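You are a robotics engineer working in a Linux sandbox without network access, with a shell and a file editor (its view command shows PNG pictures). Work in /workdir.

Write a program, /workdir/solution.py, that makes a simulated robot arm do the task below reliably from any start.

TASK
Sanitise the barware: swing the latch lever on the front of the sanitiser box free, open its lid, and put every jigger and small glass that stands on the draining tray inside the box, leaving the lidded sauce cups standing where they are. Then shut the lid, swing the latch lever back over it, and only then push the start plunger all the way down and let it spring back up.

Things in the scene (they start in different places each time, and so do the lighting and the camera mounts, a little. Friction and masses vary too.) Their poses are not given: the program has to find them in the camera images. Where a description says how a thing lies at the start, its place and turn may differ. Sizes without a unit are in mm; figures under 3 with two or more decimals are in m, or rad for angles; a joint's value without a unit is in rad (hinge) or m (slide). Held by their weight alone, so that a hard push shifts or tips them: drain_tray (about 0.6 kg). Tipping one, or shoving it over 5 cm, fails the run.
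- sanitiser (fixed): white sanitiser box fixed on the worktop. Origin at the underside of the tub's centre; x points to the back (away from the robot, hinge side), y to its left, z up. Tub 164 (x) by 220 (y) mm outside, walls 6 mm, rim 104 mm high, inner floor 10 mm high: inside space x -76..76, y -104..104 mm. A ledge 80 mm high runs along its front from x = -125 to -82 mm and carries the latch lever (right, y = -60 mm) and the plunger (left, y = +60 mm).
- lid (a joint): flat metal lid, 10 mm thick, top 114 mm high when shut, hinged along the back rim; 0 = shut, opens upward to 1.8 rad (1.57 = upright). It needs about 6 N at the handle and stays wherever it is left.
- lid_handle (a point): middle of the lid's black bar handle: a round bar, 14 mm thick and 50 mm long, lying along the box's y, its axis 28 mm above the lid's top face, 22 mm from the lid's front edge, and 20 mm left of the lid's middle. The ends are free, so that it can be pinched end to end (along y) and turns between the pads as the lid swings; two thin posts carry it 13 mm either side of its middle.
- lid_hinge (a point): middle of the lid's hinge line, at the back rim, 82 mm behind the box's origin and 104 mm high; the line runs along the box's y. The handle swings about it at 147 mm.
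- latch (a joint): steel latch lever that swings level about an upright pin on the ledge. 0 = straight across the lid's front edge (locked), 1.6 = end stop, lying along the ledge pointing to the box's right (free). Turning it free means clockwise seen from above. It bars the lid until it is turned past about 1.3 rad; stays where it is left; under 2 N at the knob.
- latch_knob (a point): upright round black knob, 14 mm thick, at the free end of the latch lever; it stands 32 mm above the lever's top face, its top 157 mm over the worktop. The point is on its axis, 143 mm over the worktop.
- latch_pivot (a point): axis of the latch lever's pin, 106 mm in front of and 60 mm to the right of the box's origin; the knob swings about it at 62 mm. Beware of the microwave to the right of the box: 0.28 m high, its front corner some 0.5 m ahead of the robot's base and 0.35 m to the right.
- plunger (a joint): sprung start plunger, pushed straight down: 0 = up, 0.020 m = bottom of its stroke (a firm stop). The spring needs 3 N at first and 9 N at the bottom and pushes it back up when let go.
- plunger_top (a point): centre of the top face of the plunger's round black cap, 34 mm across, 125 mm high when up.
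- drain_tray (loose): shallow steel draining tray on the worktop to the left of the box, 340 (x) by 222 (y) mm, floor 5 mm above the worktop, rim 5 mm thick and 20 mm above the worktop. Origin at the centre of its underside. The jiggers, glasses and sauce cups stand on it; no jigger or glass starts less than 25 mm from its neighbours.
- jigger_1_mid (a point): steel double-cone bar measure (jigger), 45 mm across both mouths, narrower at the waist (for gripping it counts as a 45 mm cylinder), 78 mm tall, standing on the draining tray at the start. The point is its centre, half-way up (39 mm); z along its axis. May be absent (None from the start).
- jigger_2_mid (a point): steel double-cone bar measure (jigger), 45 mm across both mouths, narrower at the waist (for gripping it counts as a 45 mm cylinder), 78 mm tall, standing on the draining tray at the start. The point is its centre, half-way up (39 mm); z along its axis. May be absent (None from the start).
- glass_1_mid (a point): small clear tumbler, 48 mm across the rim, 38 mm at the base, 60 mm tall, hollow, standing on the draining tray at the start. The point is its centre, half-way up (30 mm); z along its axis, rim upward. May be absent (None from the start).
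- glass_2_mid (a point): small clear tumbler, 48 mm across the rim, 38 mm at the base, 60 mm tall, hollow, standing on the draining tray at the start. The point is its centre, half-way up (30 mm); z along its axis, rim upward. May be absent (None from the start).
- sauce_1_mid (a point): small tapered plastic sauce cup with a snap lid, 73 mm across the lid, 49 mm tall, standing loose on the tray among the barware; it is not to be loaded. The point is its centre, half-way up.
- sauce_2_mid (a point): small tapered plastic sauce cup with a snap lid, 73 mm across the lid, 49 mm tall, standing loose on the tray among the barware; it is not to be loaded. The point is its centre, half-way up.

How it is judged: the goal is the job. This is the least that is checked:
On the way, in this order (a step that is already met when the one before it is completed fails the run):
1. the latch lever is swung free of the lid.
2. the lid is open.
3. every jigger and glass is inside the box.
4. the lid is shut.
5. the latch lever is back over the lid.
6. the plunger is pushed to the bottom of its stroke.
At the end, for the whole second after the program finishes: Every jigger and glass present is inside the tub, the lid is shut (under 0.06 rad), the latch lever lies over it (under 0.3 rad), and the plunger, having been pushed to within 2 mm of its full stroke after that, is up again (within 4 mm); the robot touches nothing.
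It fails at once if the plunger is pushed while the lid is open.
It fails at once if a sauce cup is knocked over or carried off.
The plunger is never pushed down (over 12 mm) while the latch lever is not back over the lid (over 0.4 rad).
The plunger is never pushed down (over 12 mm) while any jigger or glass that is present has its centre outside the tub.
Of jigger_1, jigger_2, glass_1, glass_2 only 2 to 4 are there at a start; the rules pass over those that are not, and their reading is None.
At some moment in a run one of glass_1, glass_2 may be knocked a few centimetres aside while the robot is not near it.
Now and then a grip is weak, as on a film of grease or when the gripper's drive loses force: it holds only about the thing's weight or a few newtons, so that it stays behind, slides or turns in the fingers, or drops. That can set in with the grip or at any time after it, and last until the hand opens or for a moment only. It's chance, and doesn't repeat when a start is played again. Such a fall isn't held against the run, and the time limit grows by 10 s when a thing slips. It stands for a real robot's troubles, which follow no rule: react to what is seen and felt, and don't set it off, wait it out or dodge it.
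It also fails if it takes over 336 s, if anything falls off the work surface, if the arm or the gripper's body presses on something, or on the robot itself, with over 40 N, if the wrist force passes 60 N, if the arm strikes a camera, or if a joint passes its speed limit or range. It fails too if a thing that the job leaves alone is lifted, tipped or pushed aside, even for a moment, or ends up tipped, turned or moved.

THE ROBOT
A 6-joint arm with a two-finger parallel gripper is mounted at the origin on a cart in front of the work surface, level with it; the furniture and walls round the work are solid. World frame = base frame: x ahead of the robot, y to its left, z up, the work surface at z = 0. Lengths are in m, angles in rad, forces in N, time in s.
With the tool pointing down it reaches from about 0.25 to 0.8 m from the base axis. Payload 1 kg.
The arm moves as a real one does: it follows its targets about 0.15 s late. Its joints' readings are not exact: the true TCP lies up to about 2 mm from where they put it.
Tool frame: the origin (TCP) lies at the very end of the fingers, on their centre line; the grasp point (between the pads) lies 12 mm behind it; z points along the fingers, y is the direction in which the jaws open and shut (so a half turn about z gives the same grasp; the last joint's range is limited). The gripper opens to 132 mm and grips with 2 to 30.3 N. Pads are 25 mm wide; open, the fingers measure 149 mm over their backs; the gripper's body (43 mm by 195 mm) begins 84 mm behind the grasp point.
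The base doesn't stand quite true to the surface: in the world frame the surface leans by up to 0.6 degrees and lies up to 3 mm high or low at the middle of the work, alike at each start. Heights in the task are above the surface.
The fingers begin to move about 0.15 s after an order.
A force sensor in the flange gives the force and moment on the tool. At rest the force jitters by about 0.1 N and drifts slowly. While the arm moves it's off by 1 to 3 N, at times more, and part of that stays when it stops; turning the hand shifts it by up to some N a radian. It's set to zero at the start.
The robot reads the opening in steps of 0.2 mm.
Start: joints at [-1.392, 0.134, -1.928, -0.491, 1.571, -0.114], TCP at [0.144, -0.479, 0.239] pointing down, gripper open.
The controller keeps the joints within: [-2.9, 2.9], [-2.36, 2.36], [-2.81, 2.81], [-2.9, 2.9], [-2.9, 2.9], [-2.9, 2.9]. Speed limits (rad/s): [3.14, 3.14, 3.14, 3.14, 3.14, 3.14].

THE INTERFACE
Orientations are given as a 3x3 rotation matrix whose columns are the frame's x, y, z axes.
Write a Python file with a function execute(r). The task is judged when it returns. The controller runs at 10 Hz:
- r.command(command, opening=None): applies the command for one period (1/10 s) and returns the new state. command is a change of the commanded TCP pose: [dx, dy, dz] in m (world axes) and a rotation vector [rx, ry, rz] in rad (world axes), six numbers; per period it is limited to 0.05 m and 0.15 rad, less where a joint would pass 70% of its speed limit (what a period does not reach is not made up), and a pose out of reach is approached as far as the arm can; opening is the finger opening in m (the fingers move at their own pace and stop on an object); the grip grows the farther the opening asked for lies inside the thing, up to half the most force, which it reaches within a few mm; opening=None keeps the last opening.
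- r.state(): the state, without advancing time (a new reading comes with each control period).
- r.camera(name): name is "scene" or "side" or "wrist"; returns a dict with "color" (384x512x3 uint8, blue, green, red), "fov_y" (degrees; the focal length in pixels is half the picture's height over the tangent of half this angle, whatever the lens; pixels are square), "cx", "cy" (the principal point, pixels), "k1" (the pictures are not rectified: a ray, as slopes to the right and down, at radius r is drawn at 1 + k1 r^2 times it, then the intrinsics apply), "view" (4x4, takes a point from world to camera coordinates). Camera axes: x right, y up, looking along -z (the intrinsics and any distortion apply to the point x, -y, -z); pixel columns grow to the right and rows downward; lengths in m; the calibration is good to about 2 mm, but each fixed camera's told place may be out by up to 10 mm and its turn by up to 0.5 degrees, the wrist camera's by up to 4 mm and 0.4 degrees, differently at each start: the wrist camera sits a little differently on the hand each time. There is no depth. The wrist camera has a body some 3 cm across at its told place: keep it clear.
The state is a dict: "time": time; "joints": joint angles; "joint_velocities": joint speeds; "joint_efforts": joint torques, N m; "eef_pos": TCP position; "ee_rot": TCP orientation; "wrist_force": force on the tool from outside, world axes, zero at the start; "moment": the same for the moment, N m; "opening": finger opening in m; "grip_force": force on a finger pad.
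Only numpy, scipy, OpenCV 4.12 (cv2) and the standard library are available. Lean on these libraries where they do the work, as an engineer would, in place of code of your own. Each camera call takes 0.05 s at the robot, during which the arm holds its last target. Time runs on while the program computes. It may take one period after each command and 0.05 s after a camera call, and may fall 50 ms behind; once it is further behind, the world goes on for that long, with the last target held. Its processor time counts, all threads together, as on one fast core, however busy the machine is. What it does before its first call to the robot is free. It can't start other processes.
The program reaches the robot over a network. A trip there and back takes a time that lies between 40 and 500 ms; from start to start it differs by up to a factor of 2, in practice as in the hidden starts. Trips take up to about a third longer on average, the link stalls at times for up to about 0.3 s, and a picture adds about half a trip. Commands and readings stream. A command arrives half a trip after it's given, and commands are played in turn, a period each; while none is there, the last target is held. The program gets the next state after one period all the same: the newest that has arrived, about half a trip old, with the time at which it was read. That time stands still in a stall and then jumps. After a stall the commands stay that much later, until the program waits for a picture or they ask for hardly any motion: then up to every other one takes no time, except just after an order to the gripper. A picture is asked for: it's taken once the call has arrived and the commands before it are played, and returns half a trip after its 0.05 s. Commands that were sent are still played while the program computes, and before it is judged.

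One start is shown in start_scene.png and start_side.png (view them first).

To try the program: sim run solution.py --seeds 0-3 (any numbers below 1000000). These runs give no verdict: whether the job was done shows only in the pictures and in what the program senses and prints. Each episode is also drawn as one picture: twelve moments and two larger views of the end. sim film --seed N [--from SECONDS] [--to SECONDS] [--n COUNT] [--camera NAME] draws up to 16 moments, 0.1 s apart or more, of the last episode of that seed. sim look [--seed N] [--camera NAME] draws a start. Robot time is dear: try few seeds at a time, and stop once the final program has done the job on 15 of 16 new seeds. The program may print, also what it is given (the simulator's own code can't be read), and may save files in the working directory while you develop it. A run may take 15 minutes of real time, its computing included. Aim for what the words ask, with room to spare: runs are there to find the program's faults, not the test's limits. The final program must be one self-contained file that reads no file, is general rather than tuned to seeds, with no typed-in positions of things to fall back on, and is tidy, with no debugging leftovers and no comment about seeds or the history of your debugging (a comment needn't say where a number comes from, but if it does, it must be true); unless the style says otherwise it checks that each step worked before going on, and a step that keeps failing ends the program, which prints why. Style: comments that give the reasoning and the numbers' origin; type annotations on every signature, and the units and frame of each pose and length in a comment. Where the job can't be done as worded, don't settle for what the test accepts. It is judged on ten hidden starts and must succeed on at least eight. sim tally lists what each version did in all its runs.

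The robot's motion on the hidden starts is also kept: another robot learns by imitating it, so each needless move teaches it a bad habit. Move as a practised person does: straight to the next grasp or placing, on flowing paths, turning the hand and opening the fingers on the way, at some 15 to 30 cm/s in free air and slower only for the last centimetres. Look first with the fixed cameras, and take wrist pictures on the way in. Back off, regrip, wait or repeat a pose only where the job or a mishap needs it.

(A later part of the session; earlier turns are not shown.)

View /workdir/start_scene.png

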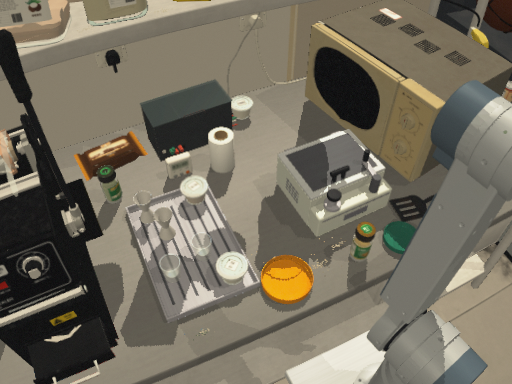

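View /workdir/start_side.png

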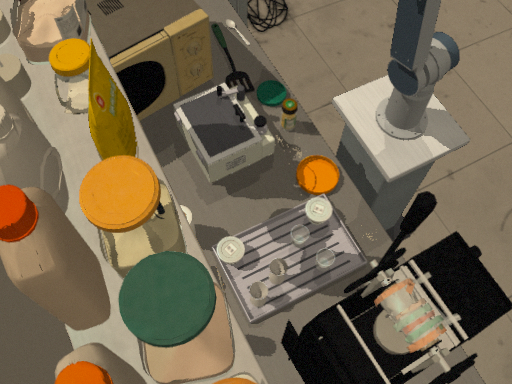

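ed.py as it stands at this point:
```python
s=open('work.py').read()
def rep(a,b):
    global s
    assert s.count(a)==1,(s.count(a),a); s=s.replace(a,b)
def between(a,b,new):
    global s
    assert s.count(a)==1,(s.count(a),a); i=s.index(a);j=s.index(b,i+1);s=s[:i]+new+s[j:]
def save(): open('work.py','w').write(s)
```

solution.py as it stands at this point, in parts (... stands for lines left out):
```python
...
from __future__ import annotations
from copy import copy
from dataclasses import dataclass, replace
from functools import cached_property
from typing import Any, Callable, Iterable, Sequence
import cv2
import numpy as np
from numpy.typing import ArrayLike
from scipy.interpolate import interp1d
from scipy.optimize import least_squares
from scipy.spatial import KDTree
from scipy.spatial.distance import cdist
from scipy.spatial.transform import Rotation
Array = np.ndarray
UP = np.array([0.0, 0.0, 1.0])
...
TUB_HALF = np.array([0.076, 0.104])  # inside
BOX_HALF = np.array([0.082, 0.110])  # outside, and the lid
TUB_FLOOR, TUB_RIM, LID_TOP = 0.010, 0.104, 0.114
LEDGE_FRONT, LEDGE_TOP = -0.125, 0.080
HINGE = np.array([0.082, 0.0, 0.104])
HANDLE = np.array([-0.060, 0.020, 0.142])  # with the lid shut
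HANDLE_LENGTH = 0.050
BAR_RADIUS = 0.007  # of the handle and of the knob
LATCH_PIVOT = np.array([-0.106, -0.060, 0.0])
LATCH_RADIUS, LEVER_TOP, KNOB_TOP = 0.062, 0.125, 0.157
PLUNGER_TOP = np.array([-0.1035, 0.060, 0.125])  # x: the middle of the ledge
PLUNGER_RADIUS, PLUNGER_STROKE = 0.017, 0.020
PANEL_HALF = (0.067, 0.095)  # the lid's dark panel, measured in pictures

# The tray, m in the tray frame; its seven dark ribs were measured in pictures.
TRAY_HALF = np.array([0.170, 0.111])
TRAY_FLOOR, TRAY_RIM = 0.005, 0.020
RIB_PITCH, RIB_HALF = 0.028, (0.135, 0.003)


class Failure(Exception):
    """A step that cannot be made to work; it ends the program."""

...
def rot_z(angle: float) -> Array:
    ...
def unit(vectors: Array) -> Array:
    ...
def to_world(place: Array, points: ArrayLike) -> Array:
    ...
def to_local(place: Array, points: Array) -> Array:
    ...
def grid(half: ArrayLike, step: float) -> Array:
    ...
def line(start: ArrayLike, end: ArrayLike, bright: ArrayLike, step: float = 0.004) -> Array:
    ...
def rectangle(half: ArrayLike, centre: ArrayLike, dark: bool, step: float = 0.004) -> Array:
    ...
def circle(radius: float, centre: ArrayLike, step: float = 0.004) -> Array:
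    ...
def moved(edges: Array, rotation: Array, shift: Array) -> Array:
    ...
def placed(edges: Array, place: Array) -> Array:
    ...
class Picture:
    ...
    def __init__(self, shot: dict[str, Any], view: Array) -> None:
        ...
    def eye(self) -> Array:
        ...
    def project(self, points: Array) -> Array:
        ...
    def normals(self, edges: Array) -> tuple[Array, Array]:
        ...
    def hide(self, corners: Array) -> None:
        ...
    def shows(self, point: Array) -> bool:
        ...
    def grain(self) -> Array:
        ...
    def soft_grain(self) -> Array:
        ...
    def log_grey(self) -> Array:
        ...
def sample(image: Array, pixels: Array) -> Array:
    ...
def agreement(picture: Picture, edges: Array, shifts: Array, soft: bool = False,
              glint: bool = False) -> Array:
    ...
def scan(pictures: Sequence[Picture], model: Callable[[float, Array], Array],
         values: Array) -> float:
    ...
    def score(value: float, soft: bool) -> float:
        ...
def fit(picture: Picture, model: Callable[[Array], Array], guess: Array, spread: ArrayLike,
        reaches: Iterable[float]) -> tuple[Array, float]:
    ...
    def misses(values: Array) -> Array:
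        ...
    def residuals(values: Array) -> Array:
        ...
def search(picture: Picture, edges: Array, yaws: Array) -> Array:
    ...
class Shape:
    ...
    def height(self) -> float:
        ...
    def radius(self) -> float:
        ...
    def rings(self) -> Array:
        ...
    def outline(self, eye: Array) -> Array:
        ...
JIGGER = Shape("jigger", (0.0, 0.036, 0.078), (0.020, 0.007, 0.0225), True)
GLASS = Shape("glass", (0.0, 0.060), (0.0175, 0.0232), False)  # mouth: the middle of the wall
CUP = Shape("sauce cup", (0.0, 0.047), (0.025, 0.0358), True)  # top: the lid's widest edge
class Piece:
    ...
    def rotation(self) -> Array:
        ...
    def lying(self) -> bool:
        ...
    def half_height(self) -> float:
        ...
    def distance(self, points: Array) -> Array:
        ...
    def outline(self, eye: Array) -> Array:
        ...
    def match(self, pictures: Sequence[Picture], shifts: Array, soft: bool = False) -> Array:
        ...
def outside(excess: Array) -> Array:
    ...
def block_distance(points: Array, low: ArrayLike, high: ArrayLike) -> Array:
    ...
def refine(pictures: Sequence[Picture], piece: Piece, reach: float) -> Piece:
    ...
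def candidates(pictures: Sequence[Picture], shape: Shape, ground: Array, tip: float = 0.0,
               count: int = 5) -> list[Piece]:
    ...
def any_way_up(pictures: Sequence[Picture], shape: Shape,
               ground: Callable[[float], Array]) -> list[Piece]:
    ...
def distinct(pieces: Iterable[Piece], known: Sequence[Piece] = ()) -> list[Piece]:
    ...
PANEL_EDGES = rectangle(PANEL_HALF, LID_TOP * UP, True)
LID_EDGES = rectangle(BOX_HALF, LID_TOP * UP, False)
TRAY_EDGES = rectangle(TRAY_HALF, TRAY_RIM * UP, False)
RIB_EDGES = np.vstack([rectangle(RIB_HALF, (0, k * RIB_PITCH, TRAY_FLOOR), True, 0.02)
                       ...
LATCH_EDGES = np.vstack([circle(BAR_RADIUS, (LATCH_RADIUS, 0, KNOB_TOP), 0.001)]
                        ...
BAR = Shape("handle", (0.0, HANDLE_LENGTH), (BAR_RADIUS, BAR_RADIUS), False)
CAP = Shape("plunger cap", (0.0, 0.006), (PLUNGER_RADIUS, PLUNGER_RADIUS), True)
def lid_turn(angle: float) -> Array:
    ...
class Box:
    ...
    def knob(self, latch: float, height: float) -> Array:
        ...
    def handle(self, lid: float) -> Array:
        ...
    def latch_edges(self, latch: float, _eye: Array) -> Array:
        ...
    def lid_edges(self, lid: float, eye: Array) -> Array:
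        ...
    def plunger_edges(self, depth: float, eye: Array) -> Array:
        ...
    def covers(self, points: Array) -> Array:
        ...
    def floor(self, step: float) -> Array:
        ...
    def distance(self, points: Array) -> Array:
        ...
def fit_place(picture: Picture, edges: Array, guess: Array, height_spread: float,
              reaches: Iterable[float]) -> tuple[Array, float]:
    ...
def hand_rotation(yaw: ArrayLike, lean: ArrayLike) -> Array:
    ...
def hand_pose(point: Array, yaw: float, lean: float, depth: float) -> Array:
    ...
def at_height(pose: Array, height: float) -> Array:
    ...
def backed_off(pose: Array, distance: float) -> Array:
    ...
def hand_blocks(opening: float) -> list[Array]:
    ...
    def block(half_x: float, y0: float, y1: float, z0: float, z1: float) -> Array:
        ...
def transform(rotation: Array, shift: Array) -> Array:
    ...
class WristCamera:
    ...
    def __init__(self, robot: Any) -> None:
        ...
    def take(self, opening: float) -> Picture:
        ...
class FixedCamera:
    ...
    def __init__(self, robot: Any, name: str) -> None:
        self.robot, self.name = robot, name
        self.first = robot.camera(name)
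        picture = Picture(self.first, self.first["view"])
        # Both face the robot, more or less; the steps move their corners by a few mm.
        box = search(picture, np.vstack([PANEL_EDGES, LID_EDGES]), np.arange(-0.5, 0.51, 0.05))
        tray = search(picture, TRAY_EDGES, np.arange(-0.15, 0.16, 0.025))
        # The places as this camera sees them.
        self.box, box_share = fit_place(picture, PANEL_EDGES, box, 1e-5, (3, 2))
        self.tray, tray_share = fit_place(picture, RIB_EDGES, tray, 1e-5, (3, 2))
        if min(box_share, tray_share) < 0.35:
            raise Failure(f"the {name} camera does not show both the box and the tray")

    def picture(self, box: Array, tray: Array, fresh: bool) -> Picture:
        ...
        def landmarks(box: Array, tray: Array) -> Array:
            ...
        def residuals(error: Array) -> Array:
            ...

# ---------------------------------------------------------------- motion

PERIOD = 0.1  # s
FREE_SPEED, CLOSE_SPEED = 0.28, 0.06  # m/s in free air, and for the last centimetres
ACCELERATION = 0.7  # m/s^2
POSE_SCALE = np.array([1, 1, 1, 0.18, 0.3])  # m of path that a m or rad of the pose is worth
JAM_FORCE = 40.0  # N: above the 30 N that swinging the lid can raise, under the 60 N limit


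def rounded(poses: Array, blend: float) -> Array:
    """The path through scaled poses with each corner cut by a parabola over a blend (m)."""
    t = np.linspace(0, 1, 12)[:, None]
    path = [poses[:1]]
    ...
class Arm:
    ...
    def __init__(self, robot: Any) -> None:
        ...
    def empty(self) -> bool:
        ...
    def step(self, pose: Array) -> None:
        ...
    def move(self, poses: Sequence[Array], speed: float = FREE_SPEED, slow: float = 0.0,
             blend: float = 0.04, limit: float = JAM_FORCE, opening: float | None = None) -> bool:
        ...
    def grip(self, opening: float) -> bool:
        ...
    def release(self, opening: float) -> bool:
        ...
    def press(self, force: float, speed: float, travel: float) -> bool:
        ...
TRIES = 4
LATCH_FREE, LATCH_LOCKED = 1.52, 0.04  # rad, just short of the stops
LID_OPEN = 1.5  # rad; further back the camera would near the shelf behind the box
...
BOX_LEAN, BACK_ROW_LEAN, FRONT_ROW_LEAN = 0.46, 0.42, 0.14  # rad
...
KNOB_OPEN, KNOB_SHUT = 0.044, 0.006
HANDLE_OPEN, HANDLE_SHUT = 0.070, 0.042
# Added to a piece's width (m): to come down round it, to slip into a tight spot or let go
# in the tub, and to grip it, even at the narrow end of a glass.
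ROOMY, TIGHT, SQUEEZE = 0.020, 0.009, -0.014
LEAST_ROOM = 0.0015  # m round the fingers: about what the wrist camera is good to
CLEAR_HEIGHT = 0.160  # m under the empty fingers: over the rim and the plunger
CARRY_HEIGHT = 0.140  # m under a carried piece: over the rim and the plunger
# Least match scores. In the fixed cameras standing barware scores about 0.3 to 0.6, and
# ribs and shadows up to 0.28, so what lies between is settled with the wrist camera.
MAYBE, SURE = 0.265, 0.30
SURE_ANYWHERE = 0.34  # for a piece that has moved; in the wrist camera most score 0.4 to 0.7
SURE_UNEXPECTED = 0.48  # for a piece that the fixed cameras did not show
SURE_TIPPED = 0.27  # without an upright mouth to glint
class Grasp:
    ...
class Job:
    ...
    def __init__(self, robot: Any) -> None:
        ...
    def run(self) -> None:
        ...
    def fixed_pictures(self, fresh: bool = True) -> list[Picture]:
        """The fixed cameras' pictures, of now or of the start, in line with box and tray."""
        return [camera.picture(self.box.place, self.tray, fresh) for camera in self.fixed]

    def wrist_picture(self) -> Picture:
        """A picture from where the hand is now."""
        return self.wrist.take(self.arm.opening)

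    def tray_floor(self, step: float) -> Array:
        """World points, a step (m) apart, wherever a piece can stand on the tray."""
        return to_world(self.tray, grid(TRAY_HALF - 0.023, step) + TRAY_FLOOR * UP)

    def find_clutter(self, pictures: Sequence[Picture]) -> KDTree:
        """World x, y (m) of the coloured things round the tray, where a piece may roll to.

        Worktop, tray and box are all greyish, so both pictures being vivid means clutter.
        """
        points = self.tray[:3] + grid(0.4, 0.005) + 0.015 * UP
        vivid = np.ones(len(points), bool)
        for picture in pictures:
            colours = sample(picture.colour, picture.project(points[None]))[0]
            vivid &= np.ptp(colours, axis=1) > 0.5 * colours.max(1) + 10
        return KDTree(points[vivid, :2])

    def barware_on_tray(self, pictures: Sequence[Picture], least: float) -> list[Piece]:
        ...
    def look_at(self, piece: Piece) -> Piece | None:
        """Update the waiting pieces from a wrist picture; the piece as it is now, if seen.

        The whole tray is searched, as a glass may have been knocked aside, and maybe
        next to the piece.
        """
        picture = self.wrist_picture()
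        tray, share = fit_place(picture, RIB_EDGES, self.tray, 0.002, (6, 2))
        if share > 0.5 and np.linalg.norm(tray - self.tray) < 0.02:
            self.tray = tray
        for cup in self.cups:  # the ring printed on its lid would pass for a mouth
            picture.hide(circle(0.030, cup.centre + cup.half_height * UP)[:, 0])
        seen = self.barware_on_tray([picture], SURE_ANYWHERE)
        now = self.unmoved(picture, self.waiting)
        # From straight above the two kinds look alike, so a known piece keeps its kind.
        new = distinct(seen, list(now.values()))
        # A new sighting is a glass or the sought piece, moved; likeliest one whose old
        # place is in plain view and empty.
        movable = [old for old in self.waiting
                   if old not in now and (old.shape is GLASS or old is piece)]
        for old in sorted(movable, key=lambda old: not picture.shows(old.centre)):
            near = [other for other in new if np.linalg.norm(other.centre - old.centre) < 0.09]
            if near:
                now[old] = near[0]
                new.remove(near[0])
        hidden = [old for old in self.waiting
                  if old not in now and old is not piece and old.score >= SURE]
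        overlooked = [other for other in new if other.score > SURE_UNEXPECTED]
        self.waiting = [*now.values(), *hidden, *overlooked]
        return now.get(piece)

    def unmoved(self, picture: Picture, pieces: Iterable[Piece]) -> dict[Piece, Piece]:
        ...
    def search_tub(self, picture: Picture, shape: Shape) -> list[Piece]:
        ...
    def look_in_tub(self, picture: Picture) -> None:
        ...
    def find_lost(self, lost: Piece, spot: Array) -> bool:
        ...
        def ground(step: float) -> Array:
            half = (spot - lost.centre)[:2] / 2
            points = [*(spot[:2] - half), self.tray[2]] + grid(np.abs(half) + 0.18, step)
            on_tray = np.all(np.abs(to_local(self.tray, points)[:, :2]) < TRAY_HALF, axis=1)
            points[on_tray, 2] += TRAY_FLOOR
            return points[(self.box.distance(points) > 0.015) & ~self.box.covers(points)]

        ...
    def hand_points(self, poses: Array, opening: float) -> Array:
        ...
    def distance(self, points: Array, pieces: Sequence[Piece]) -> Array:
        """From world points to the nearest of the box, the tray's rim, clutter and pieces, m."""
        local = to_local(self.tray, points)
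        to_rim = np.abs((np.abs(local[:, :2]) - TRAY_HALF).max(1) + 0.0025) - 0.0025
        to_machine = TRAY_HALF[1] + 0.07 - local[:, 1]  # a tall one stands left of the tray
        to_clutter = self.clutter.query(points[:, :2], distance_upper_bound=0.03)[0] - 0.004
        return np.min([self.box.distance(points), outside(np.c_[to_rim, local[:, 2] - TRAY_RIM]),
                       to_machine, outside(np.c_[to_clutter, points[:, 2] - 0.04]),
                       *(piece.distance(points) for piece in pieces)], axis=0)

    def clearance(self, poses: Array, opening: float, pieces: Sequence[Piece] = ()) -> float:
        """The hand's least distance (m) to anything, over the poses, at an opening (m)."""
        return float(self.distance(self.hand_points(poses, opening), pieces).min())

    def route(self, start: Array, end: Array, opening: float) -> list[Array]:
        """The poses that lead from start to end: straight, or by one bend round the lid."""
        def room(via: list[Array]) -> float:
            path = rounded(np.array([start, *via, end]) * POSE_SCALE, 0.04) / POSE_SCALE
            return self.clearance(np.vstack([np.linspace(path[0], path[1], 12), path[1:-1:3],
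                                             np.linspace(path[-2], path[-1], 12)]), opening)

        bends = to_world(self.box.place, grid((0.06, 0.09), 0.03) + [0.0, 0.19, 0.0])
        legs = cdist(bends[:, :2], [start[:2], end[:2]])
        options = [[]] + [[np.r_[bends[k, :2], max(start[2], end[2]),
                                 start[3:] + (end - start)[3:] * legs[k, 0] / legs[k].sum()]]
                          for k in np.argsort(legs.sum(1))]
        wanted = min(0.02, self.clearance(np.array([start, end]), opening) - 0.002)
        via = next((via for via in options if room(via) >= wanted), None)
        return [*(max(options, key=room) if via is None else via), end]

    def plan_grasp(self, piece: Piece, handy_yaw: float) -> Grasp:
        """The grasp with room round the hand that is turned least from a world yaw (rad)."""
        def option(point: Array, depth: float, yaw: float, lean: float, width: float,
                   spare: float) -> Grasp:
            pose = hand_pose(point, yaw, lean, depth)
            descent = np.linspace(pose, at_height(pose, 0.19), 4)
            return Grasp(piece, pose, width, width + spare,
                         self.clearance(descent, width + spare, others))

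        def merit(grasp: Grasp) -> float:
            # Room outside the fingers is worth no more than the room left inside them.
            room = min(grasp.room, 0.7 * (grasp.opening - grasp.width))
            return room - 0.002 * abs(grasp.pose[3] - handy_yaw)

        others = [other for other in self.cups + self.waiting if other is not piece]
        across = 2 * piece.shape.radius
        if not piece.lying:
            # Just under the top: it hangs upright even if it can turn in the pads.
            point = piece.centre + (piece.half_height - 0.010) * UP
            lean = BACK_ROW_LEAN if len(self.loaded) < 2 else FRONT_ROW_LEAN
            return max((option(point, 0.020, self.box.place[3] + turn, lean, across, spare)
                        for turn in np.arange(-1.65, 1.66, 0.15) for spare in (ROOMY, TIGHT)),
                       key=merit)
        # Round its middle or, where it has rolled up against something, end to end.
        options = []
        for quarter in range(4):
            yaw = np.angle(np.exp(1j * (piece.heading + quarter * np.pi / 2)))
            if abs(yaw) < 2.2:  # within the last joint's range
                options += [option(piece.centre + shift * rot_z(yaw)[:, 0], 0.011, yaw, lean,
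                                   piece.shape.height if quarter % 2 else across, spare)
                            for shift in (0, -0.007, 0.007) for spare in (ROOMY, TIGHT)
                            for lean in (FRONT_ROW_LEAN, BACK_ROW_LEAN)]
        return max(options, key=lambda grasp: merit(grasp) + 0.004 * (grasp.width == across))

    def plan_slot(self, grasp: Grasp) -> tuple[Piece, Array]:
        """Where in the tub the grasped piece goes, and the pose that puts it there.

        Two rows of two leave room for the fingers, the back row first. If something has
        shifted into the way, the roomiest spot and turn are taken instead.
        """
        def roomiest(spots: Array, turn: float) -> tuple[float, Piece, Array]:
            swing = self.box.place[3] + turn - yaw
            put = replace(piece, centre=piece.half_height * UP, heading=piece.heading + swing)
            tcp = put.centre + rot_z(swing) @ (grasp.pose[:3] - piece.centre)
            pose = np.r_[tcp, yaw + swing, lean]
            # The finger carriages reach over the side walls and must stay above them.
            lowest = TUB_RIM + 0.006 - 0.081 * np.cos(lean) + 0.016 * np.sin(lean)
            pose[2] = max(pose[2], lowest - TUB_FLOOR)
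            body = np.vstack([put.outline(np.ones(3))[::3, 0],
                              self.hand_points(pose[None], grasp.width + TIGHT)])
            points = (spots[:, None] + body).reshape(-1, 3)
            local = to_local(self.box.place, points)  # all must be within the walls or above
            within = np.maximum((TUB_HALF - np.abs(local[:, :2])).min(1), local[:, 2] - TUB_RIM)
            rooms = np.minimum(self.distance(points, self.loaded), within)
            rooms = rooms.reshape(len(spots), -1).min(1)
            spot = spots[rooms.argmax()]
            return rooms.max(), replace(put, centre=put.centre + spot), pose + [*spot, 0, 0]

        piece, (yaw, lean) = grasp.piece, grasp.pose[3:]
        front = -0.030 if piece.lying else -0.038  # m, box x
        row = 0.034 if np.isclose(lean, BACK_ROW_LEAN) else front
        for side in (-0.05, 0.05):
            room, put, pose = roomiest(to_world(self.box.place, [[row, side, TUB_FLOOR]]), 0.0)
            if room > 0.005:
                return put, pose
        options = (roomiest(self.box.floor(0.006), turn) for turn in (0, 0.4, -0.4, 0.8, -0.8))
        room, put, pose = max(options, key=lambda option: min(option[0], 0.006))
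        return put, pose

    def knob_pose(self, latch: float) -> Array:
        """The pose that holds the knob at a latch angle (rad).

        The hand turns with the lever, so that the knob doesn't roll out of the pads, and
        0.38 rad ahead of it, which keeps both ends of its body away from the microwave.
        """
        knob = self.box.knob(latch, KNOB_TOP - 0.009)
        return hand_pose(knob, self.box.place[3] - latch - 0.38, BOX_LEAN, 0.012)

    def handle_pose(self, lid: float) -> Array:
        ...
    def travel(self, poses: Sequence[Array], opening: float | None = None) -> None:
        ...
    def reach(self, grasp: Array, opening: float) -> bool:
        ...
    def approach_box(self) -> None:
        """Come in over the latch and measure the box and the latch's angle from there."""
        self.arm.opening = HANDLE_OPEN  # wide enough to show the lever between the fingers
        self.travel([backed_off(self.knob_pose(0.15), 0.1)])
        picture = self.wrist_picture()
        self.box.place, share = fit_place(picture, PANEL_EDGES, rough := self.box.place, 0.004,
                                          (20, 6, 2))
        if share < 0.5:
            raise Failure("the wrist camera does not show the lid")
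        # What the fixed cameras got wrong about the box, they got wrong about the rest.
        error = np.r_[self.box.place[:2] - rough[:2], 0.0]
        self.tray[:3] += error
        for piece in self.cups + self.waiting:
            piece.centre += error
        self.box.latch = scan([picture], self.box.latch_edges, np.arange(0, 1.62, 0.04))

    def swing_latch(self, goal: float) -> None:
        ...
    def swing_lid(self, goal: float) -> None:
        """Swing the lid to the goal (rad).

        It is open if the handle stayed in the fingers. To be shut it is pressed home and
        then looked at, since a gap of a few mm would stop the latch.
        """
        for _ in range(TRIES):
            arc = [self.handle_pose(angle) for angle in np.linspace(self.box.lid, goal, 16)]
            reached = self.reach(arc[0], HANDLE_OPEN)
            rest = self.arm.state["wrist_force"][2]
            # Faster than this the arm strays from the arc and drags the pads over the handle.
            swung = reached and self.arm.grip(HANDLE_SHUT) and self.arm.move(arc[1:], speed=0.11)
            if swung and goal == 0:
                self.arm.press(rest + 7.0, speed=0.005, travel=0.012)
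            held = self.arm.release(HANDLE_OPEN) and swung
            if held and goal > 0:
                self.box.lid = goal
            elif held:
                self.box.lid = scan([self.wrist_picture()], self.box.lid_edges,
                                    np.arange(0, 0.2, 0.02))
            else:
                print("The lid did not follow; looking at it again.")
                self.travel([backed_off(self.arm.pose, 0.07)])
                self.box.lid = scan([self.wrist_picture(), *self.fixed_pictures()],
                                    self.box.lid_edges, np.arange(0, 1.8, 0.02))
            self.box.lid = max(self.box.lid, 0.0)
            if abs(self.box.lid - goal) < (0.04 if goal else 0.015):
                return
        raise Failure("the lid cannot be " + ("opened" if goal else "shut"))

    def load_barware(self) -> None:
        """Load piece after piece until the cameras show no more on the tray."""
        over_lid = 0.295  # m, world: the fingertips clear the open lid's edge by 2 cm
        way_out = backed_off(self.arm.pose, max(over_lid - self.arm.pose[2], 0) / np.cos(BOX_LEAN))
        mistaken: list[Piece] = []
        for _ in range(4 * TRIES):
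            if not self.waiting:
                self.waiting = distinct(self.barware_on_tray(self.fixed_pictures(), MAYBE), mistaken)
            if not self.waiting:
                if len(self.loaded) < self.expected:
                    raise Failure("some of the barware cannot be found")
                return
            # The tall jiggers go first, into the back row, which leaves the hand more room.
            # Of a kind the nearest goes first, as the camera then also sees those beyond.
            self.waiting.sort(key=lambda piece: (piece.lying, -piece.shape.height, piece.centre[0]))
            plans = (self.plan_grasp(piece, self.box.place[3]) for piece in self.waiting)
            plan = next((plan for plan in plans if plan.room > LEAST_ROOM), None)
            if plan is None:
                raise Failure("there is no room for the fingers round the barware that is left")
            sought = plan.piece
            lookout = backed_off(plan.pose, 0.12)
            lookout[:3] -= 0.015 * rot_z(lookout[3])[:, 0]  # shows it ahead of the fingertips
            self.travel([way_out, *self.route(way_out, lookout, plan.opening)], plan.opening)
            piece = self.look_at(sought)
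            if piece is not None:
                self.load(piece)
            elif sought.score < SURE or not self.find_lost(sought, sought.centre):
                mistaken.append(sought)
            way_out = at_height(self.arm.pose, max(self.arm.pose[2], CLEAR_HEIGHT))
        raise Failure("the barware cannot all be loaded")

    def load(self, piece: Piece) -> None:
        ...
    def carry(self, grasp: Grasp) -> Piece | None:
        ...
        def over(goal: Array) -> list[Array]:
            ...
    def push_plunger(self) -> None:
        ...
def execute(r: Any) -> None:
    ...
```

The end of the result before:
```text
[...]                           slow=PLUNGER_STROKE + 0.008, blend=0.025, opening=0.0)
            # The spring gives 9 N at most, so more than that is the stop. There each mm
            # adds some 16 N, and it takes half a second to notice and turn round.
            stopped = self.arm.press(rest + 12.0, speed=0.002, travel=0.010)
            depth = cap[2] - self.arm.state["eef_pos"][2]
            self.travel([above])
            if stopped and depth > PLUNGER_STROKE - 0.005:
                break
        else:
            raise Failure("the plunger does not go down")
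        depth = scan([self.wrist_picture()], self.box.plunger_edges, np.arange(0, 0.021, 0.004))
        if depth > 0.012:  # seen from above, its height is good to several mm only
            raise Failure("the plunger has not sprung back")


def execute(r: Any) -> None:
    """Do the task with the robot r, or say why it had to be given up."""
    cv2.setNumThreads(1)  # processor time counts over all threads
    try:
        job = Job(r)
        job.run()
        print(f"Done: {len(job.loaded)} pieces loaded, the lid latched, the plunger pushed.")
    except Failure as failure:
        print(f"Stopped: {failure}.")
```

```bash
cd /workdir; python3 - <<'E'
from ed import *
rep("        vivid = np.ones(len(points), bool)\n","        vivid = ~self.over_tray(points) & ~self.box.covers(points)\n")
rep("Worktop, tray and box are all greyish, so both pictures being vivid means clutter.","The worktop is greyish, so where both pictures are vivid there is clutter.")
rep('''            on_tray = np.all(np.abs(to_local(self.tray, points)[:, :2]) < TRAY_HALF, axis=1)
            points[on_tray, 2]''','''            points[self.over_tray(points), 2]''')
rep("    def tray_floor(",'''    def over_tray(self, points: Array) -> Array:
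        """Whether world points (m) lie on or over the tray."""
        return np.all(np.abs(to_local(self.tray, points)[:, :2]) < TRAY_HALF, axis=1)

    def tray_floor(''')
rep('''        hidden = [old for old in self.waiting
                  if old not in now and old is not piece and old.score >= SURE]''','''        hidden = [old for old in self.waiting if old not in now and old is not piece
                  and (old.score >= SURE or not picture.shows(old.centre))]''')
between("        options = (roomiest(","    def knob_pose",'''        options = []
        for turn in (0, 0.4, -0.4, 0.8, -0.8):
            options.append(roomiest(self.box.floor(0.006), turn))
            if options[-1][0] > enough:
                break
        return max(options, key=lambda option: option[0])[1:]

''')
rep("            if room > 0.005:","            if room > enough:")
rep("        front = -0.030","        enough = 0.005  # m of room\n        front = -0.030")
rep('''        self.box.place, share = fit_place(picture, PANEL_EDGES, rough := self.box.place, 0.004,
                                          (20, 6, 2))''','''        rough = self.box.place
        self.box.place, share = fit_place(picture, PANEL_EDGES, rough, 0.004, (20, 6, 2))''')
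rep("                self.waiting = distinct(self.barware_on_tray(self.fixed_pictures(), MAYBE), mistaken)","                left = self.barware_on_tray(self.fixed_pictures(), MAYBE)\n                self.waiting = distinct(left, mistaken)")
rep("CARRY_HEIGHT = 0.140  # m under a carried piece: over the rim and the plunger","CARRY_HEIGHT = 0.150  # m under a carried piece: over the plunger even if it slides 2 cm")
between("        to_rim = np.abs","    def clearance",'''        to_rim = np.abs((np.abs(local[:, :2]) - TRAY_HALF).max(1) + TRAY_WALL / 2) - TRAY_WALL / 2
        to_machine = TRAY_HALF[1] + 0.07 - local[:, 1]  # a tall one stands left of the tray
        # Each point of clutter counts as a post of 4 mm radius, 4 cm high.
        to_clutter = self.clutter.query(points[:, :2], distance_upper_bound=0.03)[0] - 0.004
        return np.min([self.box.distance(points), outside(np.c_[to_rim, local[:, 2] - TRAY_RIM]),
                       to_machine, outside(np.c_[to_clutter, points[:, 2] - 0.04]),
                       *(piece.distance(points) for piece in pieces)], axis=0)

''')
rep("TRAY_FLOOR, TRAY_RIM = 0.005, 0.020","TRAY_FLOOR, TRAY_RIM, TRAY_WALL = 0.005, 0.020, 0.005")
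rep("        bends = to_world(","        # Bends are tried left of the box, about half the hand's length from the lid's edge.\n        bends = to_world(")
rep("# Faster than this the arm strays from the arc and drags the pads over the handle.","# The hinge leaves the stiff arm no play, so the arc is taken gently.")
rep("# Both face the robot, more or less; the steps move their corners by a few mm.","# Both face the robot, more or less; a step of yaw moves their corners by 5 to 7 mm.")
rep("above the 30 N that swinging the lid can raise","above the 30 N or so that swinging the lid raises")
save()
E
grep -v 'DBG(' work.py > solution.py; awk 'length>100{print NR": "length}' solution.py; time sim run solution.py --seeds 100-107
```

```text
seed 100: ran (61.87 s, 1.38 s of it while the program computed)
  peaks (forces smoothed over 0.04 s; joint_speed as a share of its limit): {'wrist_N': 29.39, 'joint_speed': 0.45}
  printed:
    Done: 4 pieces loaded, the lid latched, the plunger pushed.
seed 101: ran (44.28 s, 1.22 s of it while the program computed)
  peaks (forces smoothed over 0.04 s; joint_speed as a share of its limit): {'wrist_N': 27.87, 'joint_speed': 0.45}
  printed:
    Done: 2 pieces loaded, the lid latched, the plunger pushed.
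seed 102: ran (63.37 s, 1.48 s of it while the program computed)
  peaks (forces smoothed over 0.04 s; joint_speed as a share of its limit): {'wrist_N': 25.97, 'joint_speed': 0.45}
  printed:
    Done: 4 pieces loaded, the lid latched, the plunger pushed.
seed 103: ran (54.58 s, 1.32 s of it while the program computed)
  peaks (forces smoothed over 0.04 s; joint_speed as a share of its limit): {'wrist_N': 30.39, 'joint_speed': 0.45}
  printed:
    Done: 3 pieces loaded, the lid latched, the plunger pushed.
seed 104: ran (44.83 s, 1.25 s of it while the program computed)
  peaks (forces smoothed over 0.04 s; joint_speed as a share of its limit): {'wrist_N': 26.52, 'joint_speed': 0.45}
  printed:
    Done: 2 pieces loaded, the lid latched, the plunger pushed.
seed 105: ran (52.69 s, 1.46 s of it while the program computed)
  peaks (forces smoothed over 0.04 s; joint_speed as a share of its limit): {'wrist_N': 26.02, 'joint_speed': 0.45}
  printed:
    Done: 3 pieces loaded, the lid latched, the plunger pushed.
seed 106: ran (45.2 s, 1.11 s of it while the program computed)
  peaks (forces smoothed over 0.04 s; joint_speed as a share of its limit): {'wrist_N': 29.89, 'joint_speed': 0.45}
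  printed:
    Done: 2 pieces loaded, the lid latched, the plunger pushed.
seed 107: ran (45.32 s, 1.08 s of it while the program computed)
  peaks (forces smoothed over 0.04 s; joint_speed as a share of its limit): {'wrist_N': 25.62, 'joint_speed': 0.45}
  printed:
    Done: 2 pieces loaded, the lid latched, the plunger pushed.
seed 100 drawn, picture: /workdir/pics/film_52_100.png
seed 101 drawn, picture: /workdir/pics/film_52_101.png
seed 102 drawn, picture: /workdir/pics/film_52_102.png
seed 103 drawn, picture: /workdir/pics/film_52_103.png
seed 104 drawn, picture: /workdir/pics/film_52_104.png
seed 105 drawn, picture: /workdir/pics/film_52_105.png
seed 106 drawn, picture: /workdir/pics/film_52_106.png
seed 107 drawn, picture: /workdir/pics/film_52_107.png
8 run

real	3m38.375s
user	0m0.037s
sys	0m0.000s
```

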